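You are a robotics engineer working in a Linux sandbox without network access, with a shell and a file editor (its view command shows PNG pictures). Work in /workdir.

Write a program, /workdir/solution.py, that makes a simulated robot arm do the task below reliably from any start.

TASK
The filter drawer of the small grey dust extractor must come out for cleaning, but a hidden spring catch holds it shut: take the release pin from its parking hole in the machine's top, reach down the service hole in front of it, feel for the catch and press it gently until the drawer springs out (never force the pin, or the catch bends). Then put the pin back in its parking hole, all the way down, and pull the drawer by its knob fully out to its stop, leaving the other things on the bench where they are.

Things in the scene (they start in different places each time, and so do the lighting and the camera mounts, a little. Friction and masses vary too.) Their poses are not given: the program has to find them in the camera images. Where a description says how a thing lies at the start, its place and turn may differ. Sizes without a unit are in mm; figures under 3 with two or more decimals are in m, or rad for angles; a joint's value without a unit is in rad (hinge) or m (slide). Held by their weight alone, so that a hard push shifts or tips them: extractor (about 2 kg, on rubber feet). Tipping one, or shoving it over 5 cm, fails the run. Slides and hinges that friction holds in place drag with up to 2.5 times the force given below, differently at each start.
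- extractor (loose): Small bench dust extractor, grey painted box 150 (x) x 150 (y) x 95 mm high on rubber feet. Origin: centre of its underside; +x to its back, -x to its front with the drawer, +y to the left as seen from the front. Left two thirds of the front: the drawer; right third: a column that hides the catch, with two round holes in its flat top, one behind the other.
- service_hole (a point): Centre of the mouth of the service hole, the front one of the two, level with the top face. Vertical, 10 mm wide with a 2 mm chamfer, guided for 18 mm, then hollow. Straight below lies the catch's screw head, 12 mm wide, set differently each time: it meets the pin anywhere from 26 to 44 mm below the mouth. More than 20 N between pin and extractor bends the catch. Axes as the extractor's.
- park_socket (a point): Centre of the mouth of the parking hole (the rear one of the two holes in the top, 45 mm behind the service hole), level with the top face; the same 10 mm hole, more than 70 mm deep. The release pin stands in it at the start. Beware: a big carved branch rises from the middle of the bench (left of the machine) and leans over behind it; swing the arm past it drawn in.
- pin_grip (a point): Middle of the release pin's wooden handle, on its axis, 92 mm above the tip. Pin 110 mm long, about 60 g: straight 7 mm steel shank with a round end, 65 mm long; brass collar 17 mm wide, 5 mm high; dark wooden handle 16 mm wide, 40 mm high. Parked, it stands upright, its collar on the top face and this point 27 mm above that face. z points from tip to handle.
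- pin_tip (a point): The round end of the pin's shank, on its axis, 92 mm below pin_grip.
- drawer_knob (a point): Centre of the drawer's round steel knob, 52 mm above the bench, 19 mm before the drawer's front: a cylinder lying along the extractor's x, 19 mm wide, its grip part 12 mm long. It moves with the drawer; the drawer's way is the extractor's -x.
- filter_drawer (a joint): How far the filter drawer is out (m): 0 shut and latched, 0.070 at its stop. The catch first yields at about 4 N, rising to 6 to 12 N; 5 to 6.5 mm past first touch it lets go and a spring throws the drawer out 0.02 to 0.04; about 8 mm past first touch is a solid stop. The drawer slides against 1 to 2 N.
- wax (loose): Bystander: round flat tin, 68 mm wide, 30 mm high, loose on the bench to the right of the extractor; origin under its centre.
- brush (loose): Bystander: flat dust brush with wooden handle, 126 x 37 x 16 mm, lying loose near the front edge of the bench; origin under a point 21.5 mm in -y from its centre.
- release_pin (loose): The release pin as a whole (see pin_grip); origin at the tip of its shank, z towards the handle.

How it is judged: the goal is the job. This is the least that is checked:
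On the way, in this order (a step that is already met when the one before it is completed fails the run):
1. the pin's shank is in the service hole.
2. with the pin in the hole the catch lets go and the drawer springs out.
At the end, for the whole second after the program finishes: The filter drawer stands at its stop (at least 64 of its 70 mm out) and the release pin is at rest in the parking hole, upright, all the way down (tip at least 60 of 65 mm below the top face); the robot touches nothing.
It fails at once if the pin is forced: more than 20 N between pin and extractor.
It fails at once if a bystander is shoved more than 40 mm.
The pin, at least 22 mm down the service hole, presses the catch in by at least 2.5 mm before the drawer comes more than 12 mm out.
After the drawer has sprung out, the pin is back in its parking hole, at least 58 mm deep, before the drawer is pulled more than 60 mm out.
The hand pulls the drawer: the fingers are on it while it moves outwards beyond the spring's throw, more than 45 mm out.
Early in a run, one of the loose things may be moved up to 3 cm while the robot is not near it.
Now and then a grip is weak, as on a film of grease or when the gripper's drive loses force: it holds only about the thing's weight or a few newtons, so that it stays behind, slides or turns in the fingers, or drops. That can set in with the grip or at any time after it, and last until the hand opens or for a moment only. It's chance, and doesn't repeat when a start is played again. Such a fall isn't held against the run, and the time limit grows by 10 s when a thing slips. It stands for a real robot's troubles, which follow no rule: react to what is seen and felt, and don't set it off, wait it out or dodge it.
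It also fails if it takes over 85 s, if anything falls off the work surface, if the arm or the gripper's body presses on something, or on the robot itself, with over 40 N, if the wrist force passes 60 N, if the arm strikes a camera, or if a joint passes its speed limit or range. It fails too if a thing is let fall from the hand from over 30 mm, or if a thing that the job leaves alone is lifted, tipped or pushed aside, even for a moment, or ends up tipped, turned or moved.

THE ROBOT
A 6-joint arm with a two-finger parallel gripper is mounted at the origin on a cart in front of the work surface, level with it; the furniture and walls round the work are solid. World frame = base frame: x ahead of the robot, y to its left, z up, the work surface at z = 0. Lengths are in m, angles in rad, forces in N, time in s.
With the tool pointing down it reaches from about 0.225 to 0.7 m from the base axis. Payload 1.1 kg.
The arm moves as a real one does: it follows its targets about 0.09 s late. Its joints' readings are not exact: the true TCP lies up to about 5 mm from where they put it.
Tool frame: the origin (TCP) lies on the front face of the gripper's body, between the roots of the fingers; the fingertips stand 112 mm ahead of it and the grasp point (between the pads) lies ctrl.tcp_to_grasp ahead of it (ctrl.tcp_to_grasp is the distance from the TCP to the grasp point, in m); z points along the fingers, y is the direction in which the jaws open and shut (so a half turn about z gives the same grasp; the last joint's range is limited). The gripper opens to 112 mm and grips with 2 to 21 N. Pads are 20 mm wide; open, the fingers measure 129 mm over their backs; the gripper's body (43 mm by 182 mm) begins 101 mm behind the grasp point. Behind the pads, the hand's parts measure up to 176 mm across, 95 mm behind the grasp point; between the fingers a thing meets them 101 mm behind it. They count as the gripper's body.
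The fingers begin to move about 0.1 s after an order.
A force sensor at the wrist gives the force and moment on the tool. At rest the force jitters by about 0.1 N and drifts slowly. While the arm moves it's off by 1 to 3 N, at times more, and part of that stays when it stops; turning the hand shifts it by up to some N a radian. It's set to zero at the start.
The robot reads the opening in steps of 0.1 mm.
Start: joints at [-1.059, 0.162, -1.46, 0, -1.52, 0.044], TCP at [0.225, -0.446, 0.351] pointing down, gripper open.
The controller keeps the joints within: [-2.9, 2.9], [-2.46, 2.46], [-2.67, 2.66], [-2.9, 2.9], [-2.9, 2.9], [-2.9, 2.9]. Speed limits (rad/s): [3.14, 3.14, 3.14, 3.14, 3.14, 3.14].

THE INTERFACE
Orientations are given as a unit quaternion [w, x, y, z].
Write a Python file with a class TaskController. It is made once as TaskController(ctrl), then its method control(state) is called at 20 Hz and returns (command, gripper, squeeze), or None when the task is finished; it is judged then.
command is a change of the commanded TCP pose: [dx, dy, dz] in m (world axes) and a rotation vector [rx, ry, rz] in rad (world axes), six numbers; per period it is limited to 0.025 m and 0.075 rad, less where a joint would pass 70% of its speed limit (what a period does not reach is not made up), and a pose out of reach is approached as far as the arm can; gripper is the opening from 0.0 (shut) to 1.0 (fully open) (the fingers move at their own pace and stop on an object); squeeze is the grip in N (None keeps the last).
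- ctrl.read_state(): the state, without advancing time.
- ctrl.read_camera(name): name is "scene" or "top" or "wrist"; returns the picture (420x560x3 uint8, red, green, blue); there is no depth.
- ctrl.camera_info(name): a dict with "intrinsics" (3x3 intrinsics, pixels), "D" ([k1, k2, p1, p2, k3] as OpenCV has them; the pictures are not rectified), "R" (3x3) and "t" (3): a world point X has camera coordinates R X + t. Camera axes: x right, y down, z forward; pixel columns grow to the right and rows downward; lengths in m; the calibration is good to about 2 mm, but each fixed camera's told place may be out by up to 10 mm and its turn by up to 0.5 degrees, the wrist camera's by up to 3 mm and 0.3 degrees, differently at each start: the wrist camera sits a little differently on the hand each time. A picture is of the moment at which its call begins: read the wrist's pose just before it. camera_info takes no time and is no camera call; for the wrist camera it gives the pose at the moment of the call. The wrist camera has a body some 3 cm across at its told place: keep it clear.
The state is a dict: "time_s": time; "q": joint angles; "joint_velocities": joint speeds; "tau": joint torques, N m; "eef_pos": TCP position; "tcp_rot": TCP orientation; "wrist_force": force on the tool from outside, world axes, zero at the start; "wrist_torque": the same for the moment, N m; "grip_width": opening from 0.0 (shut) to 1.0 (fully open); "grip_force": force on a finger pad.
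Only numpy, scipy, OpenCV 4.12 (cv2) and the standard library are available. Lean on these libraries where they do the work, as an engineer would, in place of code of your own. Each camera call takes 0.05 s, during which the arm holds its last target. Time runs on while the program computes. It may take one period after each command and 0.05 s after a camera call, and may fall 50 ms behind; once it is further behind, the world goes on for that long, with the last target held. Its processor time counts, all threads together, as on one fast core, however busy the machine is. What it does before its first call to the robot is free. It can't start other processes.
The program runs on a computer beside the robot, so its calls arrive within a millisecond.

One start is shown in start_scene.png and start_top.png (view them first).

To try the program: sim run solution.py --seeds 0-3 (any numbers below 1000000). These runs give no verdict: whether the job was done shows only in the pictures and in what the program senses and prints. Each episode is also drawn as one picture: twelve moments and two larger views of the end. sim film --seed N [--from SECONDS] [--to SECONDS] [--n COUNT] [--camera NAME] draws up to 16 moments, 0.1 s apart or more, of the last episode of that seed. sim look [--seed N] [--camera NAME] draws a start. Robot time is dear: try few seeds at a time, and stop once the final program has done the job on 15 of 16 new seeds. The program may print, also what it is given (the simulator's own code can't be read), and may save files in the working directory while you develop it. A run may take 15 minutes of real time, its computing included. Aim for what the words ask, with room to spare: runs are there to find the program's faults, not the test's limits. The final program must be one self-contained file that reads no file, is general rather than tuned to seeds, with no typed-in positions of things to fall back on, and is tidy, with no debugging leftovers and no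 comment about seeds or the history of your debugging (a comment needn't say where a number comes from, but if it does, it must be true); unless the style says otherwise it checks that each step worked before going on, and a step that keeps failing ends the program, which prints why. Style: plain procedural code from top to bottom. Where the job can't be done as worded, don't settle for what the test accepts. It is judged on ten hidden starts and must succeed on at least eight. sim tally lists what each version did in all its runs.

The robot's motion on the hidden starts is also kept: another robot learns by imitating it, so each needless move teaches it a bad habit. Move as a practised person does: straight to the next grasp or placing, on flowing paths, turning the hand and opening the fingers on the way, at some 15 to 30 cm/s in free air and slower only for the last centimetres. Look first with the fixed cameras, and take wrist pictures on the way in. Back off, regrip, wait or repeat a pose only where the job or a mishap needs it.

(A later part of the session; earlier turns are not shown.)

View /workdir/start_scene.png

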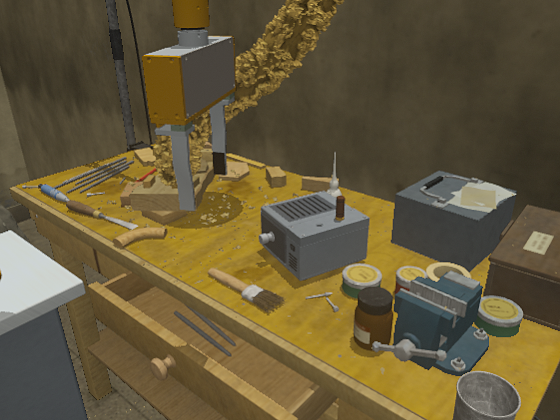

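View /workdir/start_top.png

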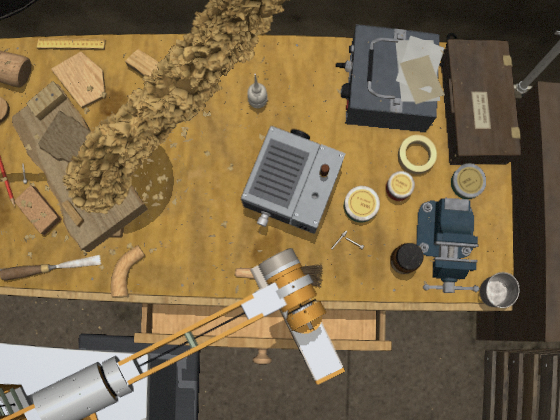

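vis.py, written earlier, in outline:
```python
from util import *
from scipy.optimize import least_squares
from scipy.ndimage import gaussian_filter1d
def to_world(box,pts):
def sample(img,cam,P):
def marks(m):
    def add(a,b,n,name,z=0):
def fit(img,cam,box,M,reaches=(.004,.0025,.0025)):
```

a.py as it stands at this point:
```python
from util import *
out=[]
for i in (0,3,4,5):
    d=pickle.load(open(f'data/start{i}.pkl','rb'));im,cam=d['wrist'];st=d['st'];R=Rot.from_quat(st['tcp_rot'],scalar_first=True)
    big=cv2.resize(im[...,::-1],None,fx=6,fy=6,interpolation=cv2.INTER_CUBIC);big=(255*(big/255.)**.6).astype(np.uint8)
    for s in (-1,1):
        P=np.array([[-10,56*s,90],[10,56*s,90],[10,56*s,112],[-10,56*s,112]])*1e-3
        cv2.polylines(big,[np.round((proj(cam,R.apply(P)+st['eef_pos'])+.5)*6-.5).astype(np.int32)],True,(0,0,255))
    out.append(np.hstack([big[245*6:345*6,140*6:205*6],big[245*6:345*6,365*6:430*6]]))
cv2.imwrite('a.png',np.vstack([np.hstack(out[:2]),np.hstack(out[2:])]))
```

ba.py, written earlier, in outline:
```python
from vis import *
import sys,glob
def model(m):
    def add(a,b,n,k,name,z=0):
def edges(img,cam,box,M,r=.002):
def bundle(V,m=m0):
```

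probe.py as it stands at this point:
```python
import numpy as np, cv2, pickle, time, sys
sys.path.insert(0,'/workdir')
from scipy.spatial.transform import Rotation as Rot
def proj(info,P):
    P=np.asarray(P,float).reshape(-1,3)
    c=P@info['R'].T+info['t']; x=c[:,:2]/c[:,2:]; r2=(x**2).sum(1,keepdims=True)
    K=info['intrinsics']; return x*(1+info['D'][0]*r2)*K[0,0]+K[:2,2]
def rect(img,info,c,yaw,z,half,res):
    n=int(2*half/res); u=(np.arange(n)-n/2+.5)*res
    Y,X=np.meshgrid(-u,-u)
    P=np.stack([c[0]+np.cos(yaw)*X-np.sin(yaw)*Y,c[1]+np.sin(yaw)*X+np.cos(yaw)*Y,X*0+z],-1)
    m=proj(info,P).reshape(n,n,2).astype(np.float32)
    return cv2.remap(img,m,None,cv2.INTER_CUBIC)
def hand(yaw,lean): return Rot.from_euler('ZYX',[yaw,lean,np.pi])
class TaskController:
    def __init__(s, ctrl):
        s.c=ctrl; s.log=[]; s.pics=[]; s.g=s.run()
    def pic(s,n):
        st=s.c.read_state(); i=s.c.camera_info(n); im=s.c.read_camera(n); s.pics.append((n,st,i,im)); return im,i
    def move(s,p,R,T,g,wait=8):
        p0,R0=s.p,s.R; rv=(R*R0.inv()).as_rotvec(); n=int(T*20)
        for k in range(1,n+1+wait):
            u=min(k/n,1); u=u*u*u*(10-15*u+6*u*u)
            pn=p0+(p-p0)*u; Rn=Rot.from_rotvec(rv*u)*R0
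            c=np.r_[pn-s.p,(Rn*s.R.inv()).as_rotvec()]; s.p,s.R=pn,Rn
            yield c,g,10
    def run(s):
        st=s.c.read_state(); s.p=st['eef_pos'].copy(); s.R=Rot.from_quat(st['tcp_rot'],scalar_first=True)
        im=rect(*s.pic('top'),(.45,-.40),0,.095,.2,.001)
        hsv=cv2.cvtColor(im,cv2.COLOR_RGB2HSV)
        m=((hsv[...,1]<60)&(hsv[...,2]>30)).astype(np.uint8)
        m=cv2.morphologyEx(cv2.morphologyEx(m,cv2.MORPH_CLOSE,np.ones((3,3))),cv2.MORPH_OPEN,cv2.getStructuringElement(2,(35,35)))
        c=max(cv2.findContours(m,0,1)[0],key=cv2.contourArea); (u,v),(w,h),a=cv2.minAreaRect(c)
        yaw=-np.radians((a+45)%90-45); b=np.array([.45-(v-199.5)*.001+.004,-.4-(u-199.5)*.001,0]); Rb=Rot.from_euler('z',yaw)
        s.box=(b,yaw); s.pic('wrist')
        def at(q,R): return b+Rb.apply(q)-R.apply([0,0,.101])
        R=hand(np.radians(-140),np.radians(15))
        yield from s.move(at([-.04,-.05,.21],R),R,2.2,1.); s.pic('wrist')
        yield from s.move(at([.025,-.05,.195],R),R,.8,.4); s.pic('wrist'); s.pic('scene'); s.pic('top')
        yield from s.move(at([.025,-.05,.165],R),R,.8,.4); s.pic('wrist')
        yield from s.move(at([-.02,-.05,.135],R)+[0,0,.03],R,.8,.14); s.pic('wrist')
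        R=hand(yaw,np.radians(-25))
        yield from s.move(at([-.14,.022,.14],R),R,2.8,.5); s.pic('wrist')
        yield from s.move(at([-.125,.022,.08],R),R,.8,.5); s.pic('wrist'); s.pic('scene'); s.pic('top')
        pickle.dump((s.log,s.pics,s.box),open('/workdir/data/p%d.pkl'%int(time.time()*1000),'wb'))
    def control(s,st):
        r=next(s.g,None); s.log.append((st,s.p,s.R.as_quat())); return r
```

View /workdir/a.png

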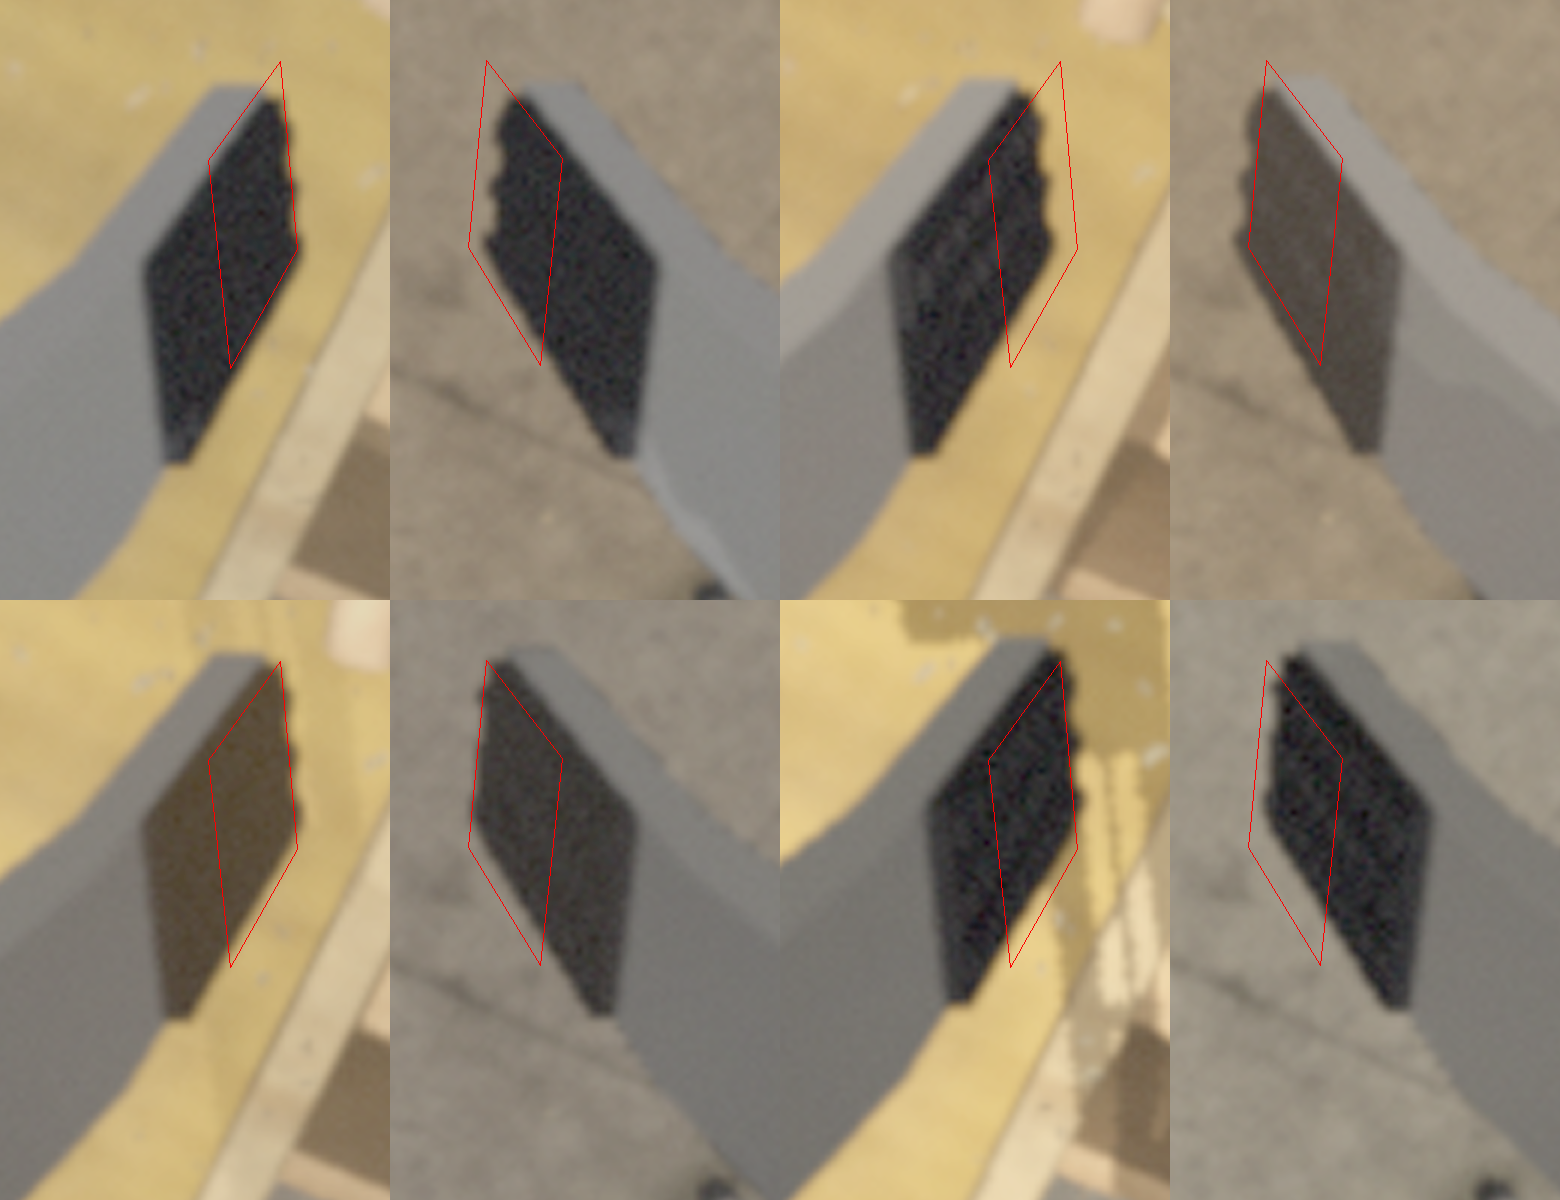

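```bash
cd /workdir; cat > a.py <<'E'
from vis import *
np.set_printoptions(precision=3,suppress=True,linewidth=200)
L=[l[0] for s in (3,5) for l in pickle.load(open(f'data/p{s}.pkl','rb'))[0]]
q=np.array([l['q'] for l in L]);p=np.array([l['eef_pos'] for l in L]);z=Rot.from_quat([l['tcp_rot'] for l in L],scalar_first=True).apply([0,0,1])
def res(x):
    d,h,a,b,c,r0,e=x;w=p-d*z;r=np.hypot(w[:,0],w[:,1]);t=q[:,1]-q[:,2]
    return np.r_[r0+a*np.sin(q[:,1])+b*np.sin(t)+c*np.cos(t)-r,h+a*np.cos(q[:,1])+b*np.cos(t)-c*np.sin(t)-w[:,2],np.arctan2(w[:,1],w[:,0])-q[:,0]]
x=least_squares(res,[.2,.2,.35,.35,0,0,0]);print(x.x,abs(x.fun).max())
# pads
def padmodel(m,w):
    z0,z1,th,h=m;S=[]
    for s in (1,-1):
        V=np.array([(h,w+th,z1),(h,w+th,z0),(-h,w+th,z0),(-h,w,z0),(-h,w,z1),(h,w,z1)])*[1,s,1]*1e-3
        if s<0:V=V[::-1]
        for a,b in zip(V,np.roll(V,-1,0)):
            n=int(np.linalg.norm(b-a)/.002)
            if n<4:continue
            n=12 if n>13 else 7
            for u in np.linspace(.1,.9,n):S.append((a+(b-a)*u,(b-a)/np.linalg.norm(b-a)))
    S=np.array(S);return S[:,0],S[:,1]
def find(g,uv,n,r):
    s=np.arange(-r-2,r+2.01,.5);v=cv2.remap(g,(uv[:,None]+n[:,None]*s[:,None]).astype(np.float32),None,cv2.INTER_LINEAR)
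    d=gaussian_filter1d(v,1.5,axis=1,order=1)/(v.mean(1,keepdims=True)+10);k=d.argmax(1);i=np.flatnonzero((k>2)&(k<len(s)-3)&(d.max(1)>.02));k=k[i]
    a,b,c=d[i,k-1],d[i,k],d[i,k+1];return i,uv[i]+n[i]*(s[k]+.25*(a-c)/(a-2*b+c-1e-9))[:,None],n[i]
V=[]
for i in range(8):
    d=pickle.load(open(f'data/start{i}.pkl','rb'));im,cam=d['wrist'];st=d['st'];R=Rot.from_quat(st['tcp_rot'],scalar_first=True).as_matrix()
    V.append((cv2.cvtColor(im,cv2.COLOR_RGB2GRAY).astype(np.float32),dict(cam,R=cam['R']@R,t=cam['t']+cam['R']@st['eef_pos']),56))
for s in (3,5):
  for n,st,cam,im in pickle.load(open(f'data/p{s}.pkl','rb'))[1]:
    if n=='wrist':
      R=Rot.from_quat(st['tcp_rot'],scalar_first=True).as_matrix()
      V.append((cv2.cvtColor(im,cv2.COLOR_RGB2GRAY).astype(np.float32),dict(cam,R=cam['R']@R,t=cam['t']+cam['R']@st['eef_pos']),56*st['grip_width']))
m=np.array([76,112,2,10.]);S=np.zeros((len(V),3))
for r in (6,4,2,2):
    E=[]
    for (g,cam,w),s in zip(V,S):
        P,T=padmodel(m,w);uv=proj(cam,P+s*1e-3);t=proj(cam,P+s*1e-3+T*1e-4)-uv;t/=np.linalg.norm(t,axis=1)[:,None];n=t[:,::-1]*[1,-1]
        E.append(find(g,uv,n,r))
    def res(x):
        mm=np.r_[x[0],112,x[1:3]];S=x[3:].reshape(-1,3)
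        return np.concatenate([((proj(cam,padmodel(mm,w)[0][i]+s*1e-3)-q)*n).sum(1) for (g,cam,w),s,(i,q,n) in zip(V,S,E)])
    x=least_squares(res,np.r_[m[0],m[2:],S.ravel()],loss='cauchy',f_scale=.5,max_nfev=12);m=np.r_[x.x[0],112,x.x[1:3]];S=x.x[3:].reshape(-1,3)
    print(m,np.median(abs(x.fun)),[len(e[0]) for e in E])
print(S,S[:8].mean(0))
E
time python3 a.py
```

```text
[ 0.112  0.04   0.377  0.41  -0.065  0.027  0.   ] 0.04341638280644622
Traceback (most recent call last):
  File "/workdir/a.py", line 43, in <module>
    x=least_squares(res,np.r_[m[0],m[2:],S.ravel()],loss='cauchy',f_scale=.5,max_nfev=12);m=np.r_[x.x[0],112,x.x[1:3]];S=x.x[3:].reshape(-1,3)
  File "/workdir/a.py", line 42, in res
    return np.concatenate([((proj(cam,padmodel(mm,w)[0][i]+s*1e-3)-q)*n).sum(1) for (g,cam,w),s,(i,q,n) in zip(V,S,E)])
                                      ~~~~~~~~~~~~~~~~~^^^
IndexError: index 28 is out of bounds for axis 0 with size 28

real	0m2.378s
user	0m3.057s
sys	0m0.183s
```

```bash
cd /workdir; python3 - <<'E'
s=open('a.py').read()
s=s.replace("""n=int(np.linalg.norm(b-a)/.002)
            if n<4:continue
            n=12 if n>13 else 7""","""if abs(b-a)[1]>0:continue
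            n=12 if abs(b-a)[2]>0 else 7""")
s=s.replace("r=np.hypot(w[:,0],w[:,1]);","r=w[:,0]*np.cos(q[:,0])+w[:,1]*np.sin(q[:,0]);").replace("np.arctan2(w[:,1],w[:,0])-q[:,0]]","w[:,1]*np.cos(q[:,0])-w[:,0]*np.sin(q[:,0])-e]")
open('a.py','w').write(s)
E
time python3 a.py
```

```text
[ 0.204  0.188  0.389  0.446  0.002 -0.011 -0.021] 0.006612632334195956
[ 78.013 112.      2.744   8.484] 0.19692435496941502 [74, 76, 75, 73, 69, 73, 75, 74, 76, 76, 76, 76, 74, 75, 76, 73, 73, 71, 72, 75, 76, 73]
[ 78.922 112.      2.361   8.744] 0.11263508663799238 [76, 76, 76, 76, 76, 76, 76, 76, 76, 76, 76, 76, 75, 76, 76, 76, 76, 75, 75, 74, 76, 76]
[ 78.67  112.      2.299   8.791] 0.10828136098030038 [76, 76, 76, 76, 76, 76, 76, 76, 76, 76, 76, 75, 74, 76, 76, 76, 76, 75, 76, 73, 76, 76]
[ 78.673 112.      2.294   8.794] 0.10672951380018456 [76, 76, 75, 76, 76, 76, 76, 76, 76, 76, 76, 75, 74, 76, 76, 76, 76, 75, 76, 75, 76, 76]
[[-1.257  1.103 -2.548]
 [ 0.521  0.271 -2.955]
 [-1.797  0.625 -1.359]
 [-0.798 -1.759 -2.23 ]
 [ 0.946  0.313  0.417]
 [ 2.431  0.883 -0.504]
 [ 0.263  1.13  -3.958]
 [ 0.246 -0.475 -2.516]
 [ 0.533  0.275 -2.907]
 [ 0.523  0.267 -2.933]
 [ 0.944  0.29  -3.752]
 [ 0.922  0.285 -3.734]
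 [ 1.939  0.294 -5.984]
 [ 0.903  0.322 -3.882]
 [ 0.886  0.31  -3.809]
 [ 2.46   0.893 -0.507]
 [ 2.479  0.9   -0.568]
 [ 2.994  0.966 -1.426]
 [ 2.89   0.937 -1.509]
 [ 3.928  0.943 -4.218]
 [ 2.962  1.008 -1.261]
 [ 2.961  0.989 -1.196]] [ 0.069  0.261 -1.957]

real	0m37.294s
user	0m45.931s
sys	0m0.160s
```

```bash
cd /workdir; cat > a.py <<'E'
from ba import *
L=pickle.load(open('data/p5.pkl','rb'))[0]
t=np.array([l[0]['time_s'] for l in L]);p=np.array([l[0]['eef_pos'] for l in L]);c=np.array([l[1] for l in L])
for lag in np.arange(.08,.2,.01):
    e=p-np.stack([np.interp(t-lag,t,c[:,i]) for i in range(3)],1);print(round(lag,2),e[20:].std(0)*1e3,e[20:].mean(0)*1e3)
M=marks(dict(g=(-61,51,-13,64.5),s0=-47,w=1.8));out=[]
log,pics,(b,yaw)=pickle.load(open(f'data/p3.pkl','rb'))
box=np.array([.4541,-.4183,.1005,np.radians(-17.82)])
for k in (2,7,8,9):
    n,st,cam,im=pics[k];b=fit(im,cam,box,M)[0]
    c=to_world(b,[-.09,.025,0])
    o=rect(im,cam,c,b[3],b[2]-.043,.05,.00025)[...,::-1].copy();o[::40,::4]=(0,0,255);o[::4,::40]=(0,0,255);out.append(o)
cv2.imwrite('a.png',np.hstack(out))
E
python3 a.py
```

View /workdir/a.png

```text
0.08 [3.74 1.72 1.83] [-0.27 -1.91  3.97]
0.09 [3.19 1.46 1.59] [-0.22 -1.8   3.81]
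0.1 [2.66 1.25 1.36] [-0.17 -1.68  3.64]
0.11 [2.13 1.12 1.14] [-0.11 -1.57  3.47]
0.12 [1.63 1.08 0.96] [-0.06 -1.45  3.3 ]
0.13 [1.2  1.16 0.82] [ 0.   -1.34  3.13]
0.14 [0.95 1.32 0.75] [ 0.06 -1.22  2.96]
0.15 [1.02 1.55 0.78] [ 0.12 -1.11  2.79]
0.16 [1.37 1.82 0.89] [ 0.19 -0.99  2.62]
0.17 [1.85 2.11 1.06] [ 0.25 -0.88  2.45]
0.18 [2.37 2.41 1.27] [ 0.32 -0.77  2.28]
0.19 [2.92 2.73 1.5 ] [ 0.39 -0.65  2.11]
```

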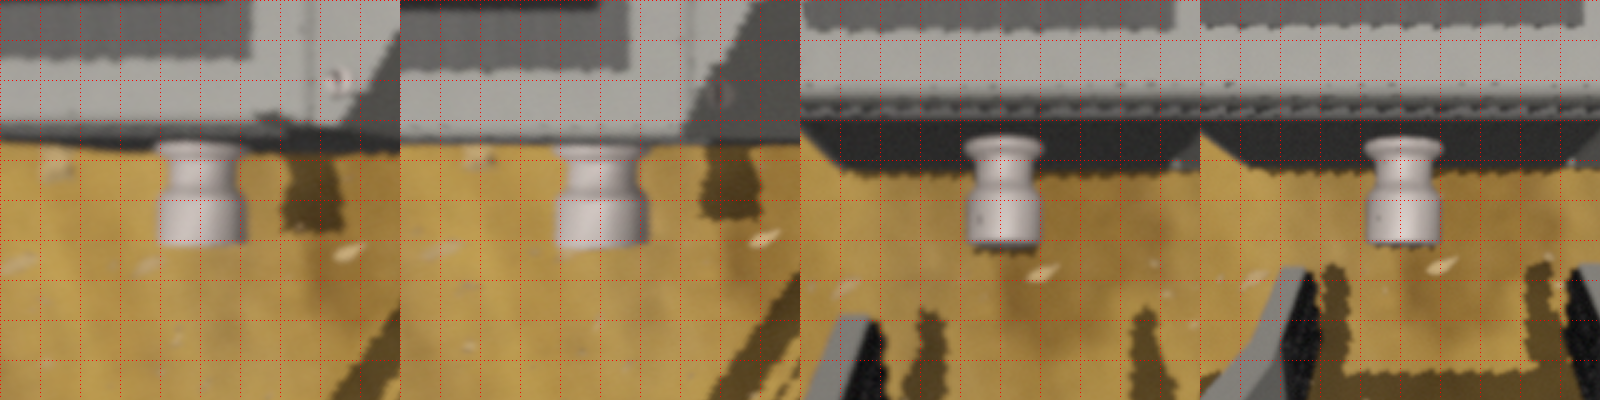

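```bash
cd /workdir; cat > solution.py <<'E'
"""Release a dust extractor's filter drawer with its pin, park the pin and pull the drawer out.

All motion is planned in the extractor's frame (origin: centre of its top face). A hand pose
is [x, y, z, yaw, lean]: the grasp point, the hand's turn about the vertical, and its lean
about the jaws' axis (positive towards the wrist camera's side).
"""
from types import SimpleNamespace

import cv2
import numpy as np
from scipy.ndimage import gaussian_filter1d, uniform_filter1d
from scipy.optimize import least_squares
from scipy.spatial.transform import Rotation

cv2.setNumThreads(1)

MM = 1e-3
PERIOD = 0.05
LAG = 0.14  # from a command to the arm being there
FULL_OPENING = 112 * MM

# The extractor, in its own frame.
HEIGHT = 95 * MM
SERVICE_HOLE = np.array([-20, -50.7, 0]) * MM
PARK_HOLE = np.array([25, -50.7, 0]) * MM
KNOB = np.array([-95, 24.4, -43]) * MM
GRILLE = (-61, 51, -13, 64.5)  # mm: x from, x to, y from, y to
SLOTS = [(x - 1.85, x + 1.85, -7, 58.5) for x in range(-47, 38, 12)]
DRAWER_TRAVEL = 70 * MM

SHANK = 65 * MM
COLLAR = 67.5 * MM  # from the pin's tip to the middle of its collar
HOLD = 89 * MM  # from the pin's tip to where the fingers take it


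class Failure(Exception):
    """A step could not be done."""


# ---------------------------------------------------------------- geometry

def turned(points, yaw):
    c, s = np.cos(yaw), np.sin(yaw)
    return points @ np.array([[c, s, 0], [-s, c, 0], [0, 0, 1]])


def to_world(box, points):
    """box is the extractor's pose [x, y, z, yaw]."""
    return turned(points, box[3]) + box[:3]


def to_box(box, points):
    return turned(points - box[:3], -box[3])


def project(camera, points):
    seen = points @ camera["R"].T + camera["t"]
    xy = seen[..., :2] / seen[..., 2:]
    k = camera["intrinsics"]
    radial = 1 + camera["D"][0] * (xy ** 2).sum(-1, keepdims=True)
    return xy * np.maximum(radial, 0.5) * k.diagonal()[:2] + k[:2, 2]


def sample(image, pixels):
    return cv2.remap(image, pixels.astype(np.float32), None, cv2.INTER_LINEAR,
                     borderMode=cv2.BORDER_REPLICATE)


def grid(xs, ys, z):
    return np.stack(np.broadcast_arrays(xs[:, None], ys[None, :], z), -1)


# ---------------------------------------------------------------- vision

def edge_points(segments, spacing):
    """Points and tangents (m) along segments (mm) that have their brighter side on the right."""
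    points, tangents = [], []
    for a, b in np.array(segments, float):
        length = np.linalg.norm(b - a)
        count = max(int(length / spacing), 1)
        points.append(a + np.linspace(0, 1, count + 2)[1:-1, None] * (b - a))
        tangents.append(np.tile((b - a) / length, (count, 1)))
    return np.vstack(points) * MM, np.vstack(tangents) * MM


def dark_rectangle(x0, x1, y0, y1):
    corners = [(x0, y0, 0), (x1, y0, 0), (x1, y1, 0), (x0, y1, 0)]
    return list(zip(corners, corners[1:] + corners[:1]))


def top_face_edges():
    column = [(75.3, -26, 0), (75.3, -75.3, 0), (-75.3, -75.3, 0), (-75.3, -26, 0)]
    sharp = edge_points(dark_rectangle(*GRILLE) + list(zip(column, column[1:])), 3.5)
    slots = edge_points([side for slot in SLOTS for side in dark_rectangle(*slot)], 9)
    return np.vstack([sharp[0], slots[0]]), np.vstack([sharp[1], slots[1]])


def pad_edges():
    """Outline of the two black pads of the open gripper, in the tool frame."""
    outline = np.array([(8.8, 58.3, 110.4), (8.8, 58.3, 77.1), (-8.8, 58.3, 77.1),
                        (-8.8, 56.1, 77.1), (-8.8, 56.1, 110.4), (8.8, 56.1, 110.4)])
    sides = [(outline[i], outline[i + 1]) for i in (0, 1, 3, 4)]
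    return edge_points(sides + [(b * [1, -1, 1], a * [1, -1, 1]) for a, b in sides], 2.5)


TOP_FACE = top_face_edges()
PADS = pad_edges()


def fit_edges(image, camera, model, place, guess, reaches):
    """Adjust guess until place(guess, model points) lies on the picture's edges.

    reaches are the search distances (pixels) of successive passes. Returns the parameters
    and the share of the model's points that found their edge.
    """
    points, tangents = model
    image = image.astype(np.float32)
    for reach in reaches:
        pixels = project(camera, place(guess, points))
        along = project(camera, place(guess, points + tangents)) - pixels
        normals = along[:, ::-1] * [-1, 1] / np.linalg.norm(along, axis=1, keepdims=True)
        steps = np.arange(-reach - 1.5, reach + 1.6, 0.5)
        profile = sample(image, pixels[:, None] + normals[:, None] * steps[:, None])
        slope = gaussian_filter1d(profile, 1.5, axis=1, order=1) / (profile.mean(1, keepdims=True) + 10)
        peak = slope.argmax(1)
        inside = ((pixels > 2) & (pixels < np.array(image.shape[::-1]) - 3)).all(1)
        found = np.flatnonzero(inside & (peak > 1) & (peak < len(steps) - 2) & (slope.max(1) > 0.02))
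        if len(found) < 20:
            return guess, 0.0
        before, at, after = (slope[found, peak[found] + i] for i in (-1, 0, 1))
        offset = steps[peak[found]] + 0.25 * (before - after) / (before - 2 * at + after - 1e-9)

        def misfit(values):
            moved = project(camera, place(values, points[found])) - pixels[found]
            return (moved * normals[found]).sum(1) - offset

        fit = least_squares(misfit, guess, loss="soft_l1" if reach > 2 else "cauchy",
                            f_scale=0.4, x_scale="jac", max_nfev=8)
        guess = fit.x
    return guess, (np.abs(fit.fun) < 0.6).sum() / len(points)


def band_pass(image):
    image = np.log(image.astype(np.float32) + 10)
    return np.clip(cv2.GaussianBlur(image, (0, 0), 0.7) - cv2.GaussianBlur(image, (0, 0), 5), -0.3, 0.3)


def top_face_template():
    """The top face's look in the blue channel at 2 mm per pixel, x down the rows."""
    face = np.full((180, 180), 60, np.float32)
    for (x0, x1, y0, y1), shade in [((-75, 75, -75, 75), 160), (GRILLE, 95)] + [(s, 45) for s in SLOTS]:
        face[round(x0) + 90:round(x1) + 90, round(y0) + 90:round(y1) + 90] = shade
    return band_pass(cv2.resize(face, (90, 90), interpolation=cv2.INTER_AREA))


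TEMPLATE = top_face_template()


def search_box(view, around, radius, yaws):
    """Best match of the top face within radius of a pose, over the given turns from it."""
    steps = np.arange(-radius - 89 * MM, radius + 90 * MM, 2 * MM)
    flat = band_pass(sample(view.image[..., 2], project(view.camera, to_world(around, grid(steps, steps, 0)))))
    matches = []
    for yaw in yaws:
        turn = cv2.getRotationMatrix2D((44.5, 44.5), np.degrees(yaw), 1)
        scores = cv2.matchTemplate(flat, cv2.warpAffine(TEMPLATE, turn, (90, 90)), cv2.TM_CCOEFF_NORMED)
        _, score, _, (column, row) = cv2.minMaxLoc(scores)
        matches.append((score, steps[row] + 89 * MM, steps[column] + 89 * MM, yaw))
    score, x, y, yaw = max(matches)
    return np.r_[to_world(around, np.array([x, y, 0])), around[3] + yaw], score


def fit_box(view, guess):
    return fit_edges(view.image[..., 2], view.camera, TOP_FACE, to_world, guess, (4, 2.5, 1.5))


def drawer_out(view, box):
    """How far the drawer is out, from the grey knob standing clear of the bench's colour."""
    xs = np.arange(12, -100, -0.5) * MM
    ys = np.arange(-22, 22.1, 1) * MM
    strip = sample(view.image, project(view.camera, to_world(box, KNOB + grid(xs, ys, 0)))).astype(float)
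    grey = np.clip(((strip[..., 2] + 3) / (strip[..., 0] + 3) - 0.5) / 0.3, 0, 1)
    middle = grey[:, np.abs(ys) < 7 * MM].mean(1)
    flanks = grey[:, (np.abs(ys) > 13 * MM) & (np.abs(ys) < 18 * MM)].mean(1)
    body = uniform_filter1d(middle - flanks, 22)
    end = np.roll(uniform_filter1d(middle, 10), -7) - np.roll(uniform_filter1d(middle, 10), -17)
    score = np.where((xs < 4 * MM) & (xs > -DRAWER_TRAVEL - 6 * MM), body + end, -1)
    return -xs[score.argmax()], score.max()


def collar_height(view, box, place):
    """Height above the top face of the brass collar, sought on the vertical through place."""
    zs = place[2] + np.arange(-35, 35, 0.25) * MM
    xs = np.arange(-4, 4.1, 1) * MM
    points = np.stack(np.broadcast_arrays(place[0] + xs, place[1], zs[:, None]), -1)
    strip = sample(view.image, project(view.camera, to_world(box, points))).astype(float).mean(1)
    yellow = (strip[:, 1] - strip[:, 2]) - 0.7 * np.abs(strip[:, 0] - strip[:, 1])
    return zs[gaussian_filter1d(yellow, 4).argmax()], yellow.max()


# ---------------------------------------------------------------- the arm

def hand_rotation(box, pose):
    return Rotation.from_euler("ZYX", [box[3] + pose[3], pose[4], np.pi])


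def tcp_position(arm, box, pose):
    return to_world(box, pose[:3]) - hand_rotation(box, pose).apply([0, 0, arm.ctrl.tcp_to_grasp])


def tool_rotation(state):
    return Rotation.from_quat(state["tcp_rot"], scalar_first=True)


def grasp_point(arm, state=None):
    """Where the grasp point is now, in the extractor's frame."""
    state = state or arm.state
    return to_box(arm.box, state["eef_pos"] + tool_rotation(state).apply([0, 0, arm.ctrl.tcp_to_grasp]))


def force(arm):
    """Force on the tool since the last tare, in the extractor's axes."""
    return turned(arm.state["wrist_force"] - arm.tare, -arm.box[3])


def tare(arm):
    arm.tare = np.mean(arm.forces[-3:], axis=0)


def opening(arm):
    return arm.state["grip_width"] * FULL_OPENING


def step(arm, pose, free=False):
    """Command one period's motion to pose. In free air, also trim out the arm's steady error."""
    arm.pose = np.array(pose, float)
    arm.easing += 0.4 * (arm.box - arm.easing)
    arm.frame += 0.4 * (arm.easing - arm.frame)
    position, rotation = tcp_position(arm, arm.frame, arm.pose), hand_rotation(arm.frame, arm.pose)
    now = arm.state["time_s"]
    if free and len(arm.sent) > 5:
        history = np.array(arm.sent[-8:])
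        due = np.array([np.interp(now - LAG, history[:, 0], column) for column in history.T[1:]])
        arm.droop += 0.15 * np.clip(arm.state["eef_pos"] - due - arm.droop, -3 * MM, 3 * MM)
    move = position - arm.droop - arm.position
    turn = (rotation * arm.rotation.inv()).as_rotvec()
    share = 1 / max(1, np.linalg.norm(move) / 0.022, np.linalg.norm(turn) / 0.072)
    arm.position = arm.position + share * move
    arm.rotation = Rotation.from_rotvec(share * turn) * arm.rotation
    arm.sent.append(np.r_[now, arm.position])
    arm.state = yield share * np.r_[move, turn], arm.opening / FULL_OPENING, arm.squeeze
    arm.forces.append(arm.state["wrist_force"])


def path(start, legs, blend=4):
    """Poses, one per period, through (pose, speed) legs, with the corners and ends rounded."""
    poses, times = [np.array(start, float)], [0.0]
    for pose, speed in legs:
        change = np.array(pose) - poses[-1]
        times.append(times[-1] + max(np.linalg.norm(change[:3]) / speed, np.linalg.norm(change[3:]) / 1.3, 1e-3))
        poses.append(np.array(pose, float))
    clock = np.arange(-blend, times[-1] / PERIOD + blend + 1) * PERIOD
    route = np.column_stack([np.interp(clock, times, column) for column in np.transpose(poses)])
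    route = gaussian_filter1d(route, blend / 2.2, axis=0, mode="nearest", radius=blend)
    return route[1:]


def pause(arm, seconds, free=False):
    for _ in range(round(seconds / PERIOD)):
        yield from step(arm, arm.pose, free)


def picture(arm, name):
    state, camera = arm.ctrl.read_state(), dict(arm.ctrl.camera_info(name))
    image = arm.ctrl.read_camera(name)
    if name == "wrist":
        camera["t"] = camera["t"] + camera["R"] @ tool_rotation(state).apply(arm.camera_shift)
    arm.state = arm.ctrl.read_state()
    return SimpleNamespace(image=image, camera=camera, state=state)


def look(arm, search=False):
    """Take a wrist picture and update the extractor's pose from it."""
    view = picture(arm, "wrist")
    guess, score = arm.box, 0
    if search:
        guess, score = search_box(view, arm.box, 50 * MM, np.radians(np.arange(-9, 10, 3)))
    box, share = fit_box(view, guess)
    view.located = share > 0.35
    print(f"{view.state['time_s']:.2f} look", ((box - arm.box) * 1e3).round(1), round(score, 2), round(share, 2), (arm.droop * 1e3).round(1))
    if view.located:
        arm.box = box
    return view


def close_fingers(arm, squeeze):
    arm.opening, arm.squeeze = 0.0, squeeze
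    yield from pause(arm, 0.15)
    for _ in range(20):
        before = opening(arm)
        yield from pause(arm, PERIOD)
        if before - opening(arm) < 0.25 * MM:
            break


# ---------------------------------------------------------------- the job

def start(ctrl):
    """Find the extractor from above, and the wrist camera's seat from the finger pads."""
    arm = SimpleNamespace(ctrl=ctrl, state=ctrl.read_state(), camera_shift=np.zeros(3), droop=np.zeros(3),
                          tare=np.zeros(3), forces=[], sent=[], opening=FULL_OPENING, squeeze=10.0)
    view = picture(arm, "wrist")
    tool = tool_rotation(view.state)
    arm.camera_shift, share = fit_edges(
        cv2.cvtColor(view.image, cv2.COLOR_RGB2GRAY), view.camera, PADS,
        lambda shift, points: tool.apply(points + shift) + view.state["eef_pos"], np.zeros(3), (7, 4, 2))
    print("pads", (arm.camera_shift * 1e3).round(1), share)

    view = picture(arm, "top")
    eye, axis = -view.camera["R"].T @ view.camera["t"], view.camera["R"][2]
    middle = eye + axis * (HEIGHT - eye[2]) / axis[2]
    arm.box, score = search_box(view, np.r_[middle, 0], 0.19, np.radians(np.arange(-68, 33, 4)))
    print("top", arm.box.round(3), score)
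    arm.frame, arm.easing = arm.box.copy(), arm.box.copy()

    heading = tool.as_euler("ZYX")[0]
    arm.position, arm.rotation = arm.state["eef_pos"].copy(), Rotation.from_euler("ZYX", [heading, 0, np.pi])
    arm.pose = np.r_[to_box(arm.box, arm.position - [0, 0, ctrl.tcp_to_grasp]), heading - arm.box[3], 0]
    reach = np.linalg.norm(to_world(arm.box, PARK_HOLE)[:2])
    arm.lean = np.radians(np.interp(reach, [0.66, 0.72], [15, 6]))
    arm.hold = HOLD
    return arm


def pin_pose(arm, hole, tip_height):
    return np.r_[hole[:2], tip_height + arm.hold, -np.pi / 2, arm.lean]


def knob_pose(out, above=0.0, before=0.0):
    return np.r_[KNOB + [-out - before, 0, above], 0, np.radians(-20)]


def take_pin(arm):
    grasp = pin_pose(arm, PARK_HOLE, -SHANK)
    route = path(arm.pose, [(grasp + [-0.02, 0, 0.075, 0, 0], 0.27), (grasp + [0, 0, 0.04, 0, 0], 0.12),
                            (grasp + [0, 0, 0.015, 0, 0], 0.08), (grasp, 0.04)], 5)
    looks = [0.15, 0.06, 0.025]
    arm.opening = 44 * MM
    for pose in route:
        distance = np.linalg.norm(pose[:3] - grasp[:3])
        yield from step(arm, pose, distance < 0.05)
        if looks and distance < looks[0]:
            look(arm, search=len(looks) == 3)
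            looks.pop(0)
        if distance < 0.012:
            arm.opening = 26 * MM
    yield from pause(arm, 0.1, True)
    tare(arm)
    yield from close_fingers(arm, 20)
    view = look(arm)
    print("grasp", opening(arm), force(arm), grasp_point(arm) - grasp[:3], collar_height(view, arm.box, PARK_HOLE))


def carry_pin(arm, source, target, depth):
    route = path(arm.pose, [(pin_pose(arm, source, 9 * MM), 0.12), (pin_pose(arm, target, 9 * MM), 0.1),
                            (pin_pose(arm, target, -6 * MM), 0.035), (pin_pose(arm, target, -depth), 0.07)], 3)
    looked = False
    for pose in route:
        yield from step(arm, pose)
        if np.linalg.norm(force(arm)) > 9:
            raise Failure(f"force {force(arm)}")
        if not looked and pose[2] - arm.hold > 5 * MM:
            looked = True
            view = picture(arm, "wrist")
            here = grasp_point(arm, view.state) + [0, 0, COLLAR - arm.hold]
            print("collar", here[2], collar_height(view, arm.box, here))


def press_catch(arm):
    yield from pause(arm, 0.2)
    tare(arm)
    touch = None
    while arm.pose[2] - arm.hold > -56 * MM and force(arm)[2] < 13:
        if touch is None and force(arm)[2] > 2.5:
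            touch = grasp_point(arm)[2]
        if touch is not None and touch - grasp_point(arm)[2] > 7.5 * MM:
            break
        yield from step(arm, arm.pose - [0, 0, PERIOD * (0.015 if touch is None else 0.006), 0, 0])
    view = look(arm)
    arm.out, score = drawer_out(view, arm.box)
    print("drawer", arm.out, score)


def park_pin(arm):
    yield from carry_pin(arm, SERVICE_HOLE, PARK_HOLE, 60 * MM)
    tare(arm)
    while force(arm)[2] < 3 and arm.pose[2] - arm.hold > -68 * MM:
        yield from step(arm, arm.pose - [0, 0, PERIOD * 0.012, 0, 0])
    print("parked", grasp_point(arm)[2] - arm.hold)
    arm.opening = 44 * MM
    yield from pause(arm, 0.25)
    look(arm)


def pull_drawer(arm):
    clear = arm.pose + [0, 0, 0.045, 0, 0]
    grasp = knob_pose(arm.out)
    route = path(arm.pose, [(clear, 0.15), (knob_pose(arm.out, 0.08, 0.01), 0.25), (knob_pose(arm.out, 0.02), 0.12), (grasp, 0.05)], 5)
    looks = [0.075, 0.03]
    for pose in route:
        distance = np.linalg.norm(pose[:3] - grasp[:3])
        yield from step(arm, pose, distance < 0.05)
        if looks and distance < looks[0]:
            print(drawer_out(look(arm), arm.box))
            looks.pop(0)
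    yield from pause(arm, 0.1, True)
    tare(arm)
    yield from close_fingers(arm, 15)
    look(arm)
    for pose in path(arm.pose, [(knob_pose(0.062), 0.08), (knob_pose(0.076), 0.02)], 3):
        yield from step(arm, pose)
        if force(arm)[0] > 9:
            break
    look(arm)
    arm.opening = 44 * MM
    yield from pause(arm, 0.25)
    for pose in path(arm.pose, [(arm.pose + [-0.01, 0, 0.04, 0, 0], 0.15)]):
        yield from step(arm, pose)
    print(drawer_out(look(arm), arm.box))


def job(ctrl):
    try:
        arm = start(ctrl)
        yield from take_pin(arm)
        yield from carry_pin(arm, PARK_HOLE, SERVICE_HOLE, 21 * MM)
        yield from press_catch(arm)
        yield from park_pin(arm)
        yield from pull_drawer(arm)
    except Failure as reason:
        print("Stopped:", reason)


class TaskController:
    def __init__(self, ctrl):
        self.job = job(ctrl)
        self.started = False

    def control(self, state):
        try:
            return self.job.send(state if self.started else None)
        except StopIteration:
            return None
        finally:
            self.started = True
E
cat > mkdev.py <<'E'
s=open('solution.py').read()
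s+='''

import pickle as _p, time as _t
_TC=TaskController
class _Rec:
    def __init__(s,c): s.c=c; s.pics=[]; s.tcp_to_grasp=c.tcp_to_grasp
    def read_state(s): s.st=s.c.read_state(); return s.st
    def camera_info(s,n): s.i=s.c.camera_info(n); return s.i
    def read_camera(s,n):
        im=s.c.read_camera(n); a=_A[0] if _A else None
        s.pics.append((n,s.st,dict(s.i),im,None if a is None else (a.box.copy(),a.camera_shift.copy()))); return im
_A=[]
_step=step
def step(arm,pose,free=False):
    if not _A:_A.append(arm)
    return _step(arm,pose,free)
class TaskController(_TC):
    def __init__(s,c):
        _A.clear(); s.r=_Rec(c); s.log=[]; super().__init__(s.r)
    def control(s,st):
        try: r=super().control(st)
        except Exception:
            import traceback; print(traceback.format_exc()); r=None
        if _A:
            a=_A[0]; s.log.append(dict(st=st,pose=a.pose.copy(),box=a.box.copy(),tare=a.tare.copy(),hold=a.hold,op=a.opening,cmd=r))
        if r is None:
            n='/workdir/data/r%d.pkl'%(int(_t.time()*1000)%10**8); print('LOG',n,'end',round(st['time_s'],2)); _p.dump((s.log,s.r.pics),open(n,'wb'))
        return r
'''
open('dev.py','w').write(s)
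E
cat > off.py <<'E'
import pickle,time,solution as S,numpy as np
class C:
    tcp_to_grasp=.101
    def __init__(s,d): s.d=d
    def read_state(s): return s.d['st']
    def camera_info(s,n): return s.d[n][1]
    def read_camera(s,n): return s.d[n][0]
for i in range(8):
    t=time.process_time();a=S.start(C(pickle.load(open(f'data/start{i}.pkl','rb'))));print(time.process_time()-t)
    if i in(1,5):
        for n,st,cam,im in pickle.load(open('data/p%d.pkl'%(3 if i==1 else 5),'rb'))[1][2:]:
            if n=='wrist':
                a.ctrl.d=dict(st=st,wrist=(im,cam));t=time.process_time();v=S.look(a,True);print(time.process_time()-t,S.drawer_out(v,a.box),S.collar_height(v,a.box,S.PARK_HOLE))
E
python3 off.py
```

```text
pads [-0.8 -3.7  0.2] 0.1
top [ 0.498 -0.334  0.095 -0.489] 0.8173168897628784
0.08887278799999998
pads [0. 0. 0.] 0.0
top [ 0.456 -0.424  0.095 -0.279] 0.8319377899169922
0.07457882700000007
3.02 look [ -0.2   5.2   4.9 -32.8] 0.69 0.86 [0. 0. 0.]
0.06053058099999986 (np.float64(0.001), np.float64(1.9131927676951102)) (np.float64(-0.00825), np.float64(22.277777777777764))
4.27 look [ 0.4  0.6 -0.2 -0.2] 0.59 0.79 [0. 0. 0.]
0.08074200599999992 (np.float64(0.0025), np.float64(1.868325948096878)) (np.float64(-0.01225), np.float64(17.2888888888889))
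5.62 look [ 0.1  0.  -0.1  0.5] 0.56 0.73 [0. 0. 0.]
0.07108981599999997 (np.float64(0.0025), np.float64(1.8618616846053337)) (np.float64(-0.01), np.float64(19.23333333333335))
6.87 look [-0.2 -0.4  0.2  0.8] 0.54 0.65 [0. 0. 0.]
0.06447782999999996 (np.float64(0.0015), np.float64(1.9205928898829658)) (np.float64(-0.00775), np.float64(22.2888888888889))
10.12 look [-1.  -0.4  0.3 -0.3] 0.76 0.91 [0. 0. 0.]
0.059973151999999974 (np.float64(0.0015), np.float64(1.943267353510937)) (np.float64(-0.00875), np.float64(13.077777777777785))
11.37 look [ 0.3 -0.  -0.1  1.9] 0.63 0.67 [0. 0. 0.]
0.058910211999999795 (np.float64(0.001), np.float64(1.9579593649526015)) (np.float64(-0.006500000000000001), np.float64(15.677777777777777))
pads [-0.3 -3.6  3.3] 0.1375
top [ 0.464 -0.337  0.095 -0.419] 0.83317631483078
0.08011143799999987
pads [0.5 2.4 2.9] 0.2125
top [ 0.492 -0.308  0.095 -0.209] 0.8573216199874878
0.0803705429999999
pads [0. 0. 0.] 0.0
top [ 0.513 -0.386  0.095 -0.419] 0.8543926477432251
0.06800098399999999
pads [-5.4 -0.1 11.7] 0.1375
top [ 0.492 -0.43   0.095 -0.419] 0.814021646976471
0.0786814050000002
3.01 look [-5.3 -6.2 11.4 30.1] 0.65 0.99 [0. 0. 0.]
0.06000370799999999 (np.float64(0.001), np.float64(1.9091852317202356)) (np.float64(-0.00925), np.float64(16.766666666666662))
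4.26 look [0.3 0.8 0.1 0.5] 0.66 0.9 [0. 0. 0.]
0.057236778000000044 (np.float64(0.003), np.float64(1.8623624969197712)) (np.float64(-0.0115), np.float64(23.04444444444445))
5.61 look [ 0.1 -0.  -0.   0.1] 0.65 0.83 [0. 0. 0.]
0.055068925000000046 (np.float64(0.003), np.float64(1.8759153362106928)) (np.float64(-0.01), np.float64(23.41111111111111))
6.86 look [-0.1 -0.5 -0.2  0.1] 0.58 0.78 [0. 0. 0.]
0.05572253000000016 (np.float64(0.0015), np.float64(1.9021479838783564)) (np.float64(-0.00775), np.float64(18.511111111111113))
10.11 look [ 8.8  2.7  5.8 -0.3] 0.73 0.98 [0. 0. 0.]
0.05773928799999961 (np.float64(0.001), np.float64(1.9368905819880835)) (np.float64(-0.00525), np.float64(14.97777777777777))
11.36 look [ 0.2  0.1 -0.2  0.7] 0.62 0.72 [0. 0. 0.]
0.05661992699999985 (np.float64(0.0005), np.float64(1.9424292100649707)) (np.float64(-0.00425), np.float64(17.411111111111115))
pads [ 1.7 -4.1 -1.3] 0.05
top [ 0.465 -0.395  0.095 -0.349] 0.8764669895172119
0.0747753689999997
pads [-4.9  0.   9.3] 0.175
top [ 0.524 -0.375  0.095 -0.419] 0.8564749360084534
0.07686993700000011
```

```bash
cd /workdir; python3 - <<'E'
s=open('solution.py').read()
s=s.replace("sides = [(outline[i], outline[i + 1]) for","sides = [(outline[i + 1], outline[i]) for")
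s=s.replace("place[0] + xs, place[1], zs","place[0] + xs, place[1] - 8 * MM, zs")
open('solution.py','w').write(s)
E
python3 off.py | grep -v '^0\.[0-9]*$'; python3 mkdev.py; sim run dev.py --seeds 5
```

```text
pads [-1.3  1.1 -0.9] 0.975
top [ 0.498 -0.334  0.095 -0.489] 0.8173168897628784
pads [ 0.4  0.3 -1.3] 0.975
top [ 0.456 -0.424  0.095 -0.279] 0.8319377899169922
3.02 look [  0.6   5.5   3.7 -32.7] 0.7 0.86 [0. 0. 0.]
0.05900736699999998 (np.float64(0.001), np.float64(1.9132648396247187)) (np.float64(0.00525), np.float64(22.50000000000001))
4.27 look [ 0.4  0.6 -0.2 -0.2] 0.59 0.79 [0. 0. 0.]
0.05816105800000004 (np.float64(0.0025), np.float64(1.8683782217389395)) (np.float64(0.00475), np.float64(19.511111111111106))
5.62 look [ 0.1  0.  -0.1  0.4] 0.56 0.73 [0. 0. 0.]
0.05433018899999986 (np.float64(0.0025), np.float64(1.8618616846053337)) (np.float64(0.0045000000000000005), np.float64(20.82222222222223))
6.87 look [-0.2 -0.4  0.2  0.8] 0.54 0.66 [0. 0. 0.]
0.057682860999999974 (np.float64(0.0015), np.float64(1.9207402520992936)) (np.float64(0.005), np.float64(26.733333333333324))
10.12 look [-1.5 -0.5  0.1 -0.3] 0.77 0.91 [0. 0. 0.]
0.060244632000000076 (np.float64(0.0015), np.float64(1.943267353510937)) (np.float64(-0.0085), np.float64(12.311111111111115))
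11.37 look [ 0.3 -0.  -0.1  1.9] 0.63 0.67 [0. 0. 0.]
0.056724467 (np.float64(0.001), np.float64(1.9579593649526015)) (np.float64(0.03475), np.float64(43.67777777777778))
pads [-1.9  0.6  0.3] 0.9125
top [ 0.464 -0.337  0.095 -0.419] 0.83317631483078
pads [-0.9 -1.7 -0.6] 0.925
top [ 0.492 -0.308  0.095 -0.209] 0.8573216199874878
pads [0.9 0.3 2.1] 0.9625
top [ 0.513 -0.386  0.095 -0.419] 0.8543926477432251
pads [2.4 0.9 1.1] 0.95
top [ 0.492 -0.43   0.095 -0.419] 0.814021646976471
3.01 look [ 3.1 -0.4  3.1 30.1] 0.76 0.99 [0. 0. 0.]
0.06061709100000012 (np.float64(0.001), np.float64(1.9091852317202356)) (np.float64(0.00575), np.float64(19.300000000000008))
4.26 look [0.3 0.7 0.1 0.4] 0.66 0.9 [0. 0. 0.]
0.05937923699999992 (np.float64(0.003), np.float64(1.8626471734536159)) (np.float64(0.00575), np.float64(24.5111111111111))
5.61 look [ 0.1 -0.  -0.   0.1] 0.65 0.83 [0. 0. 0.]
0.05698248099999992 (np.float64(0.003), np.float64(1.8754078943395198)) (np.float64(0.0055), np.float64(24.76666666666668))
6.86 look [-0.1 -0.5 -0.2  0.1] 0.58 0.78 [0. 0. 0.]
0.05686375500000018 (np.float64(0.0015), np.float64(1.9021479838783564)) (np.float64(0.005), np.float64(21.800000000000004))
10.11 look [-1.6 -1.4  1.1 -0.3] 0.77 0.98 [0. 0. 0.]
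0.0577073450000003 (np.float64(0.001), np.float64(1.9369910011140379)) (np.float64(-0.00725), np.float64(22.233333333333345))
11.36 look [ 0.2  0.1 -0.2  0.7] 0.62 0.72 [0. 0. 0.]
0.0563951549999997 (np.float64(0.0005), np.float64(1.9424292100649707)) (np.float64(0.03475), np.float64(46.45555555555556))
pads [ 0.2  1.1 -2.3] 0.9375
top [ 0.465 -0.395  0.095 -0.349] 0.8764669895172119
pads [ 0.2 -0.5 -0.9] 0.975
top [ 0.524 -0.375  0.095 -0.419] 0.8564749360084534
seed 5: ran (10.15 s)
  peaks (forces smoothed over 0.04 s; joint_speed as a share of its limit): {'wrist_N': 8.35, 'joint_speed': 0.39}
  printed:
    pads [2.4 0.9 1.1] 0.95
    top [ 0.492 -0.43   0.095 -0.419] 0.8139925003051758
    0.95 look [ 2.6 -1.5  2.6 30.5] 0.78 1.0 [0. 0. 0.]
    1.55 look [ 0.5  1.8  0.3 -0.7] 0 0.79 [0. 0. 0.]
    1.95 look [0.3 0.3 0.  0. ] 0 0.79 [ 0.1 -0.9  2.3]
    3.15 look [ 0.1  0.1 -0.1  0.5] 0 0.7 [ 1.  -0.9  3.1]
    grasp 0.01550537634408602 [0.13591677 0.05983783 0.10316576] [-2.80406760e-04 -5.92181362e-04  1.50447995e-05] (np.float64(0.005), np.float64(26.644444444444442))
    collar 0.06815658575095622 (np.float64(0.07165658575095622), np.float64(26.54444444444446))
    8.75 look [-0.1 -0.6 -0.1  0.3] 0 0.69 [ 1.  -0.9  3.1]
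    drawer 0.0275 1.7435603136022697
    Stopped: force [-1.21996951  0.01871583  9.43320456]
    LOG /workdir/data/r18266636.pkl end 8.85
seed 5 drawn, picture: /workdir/pics/film_11_5.png
1 run
```

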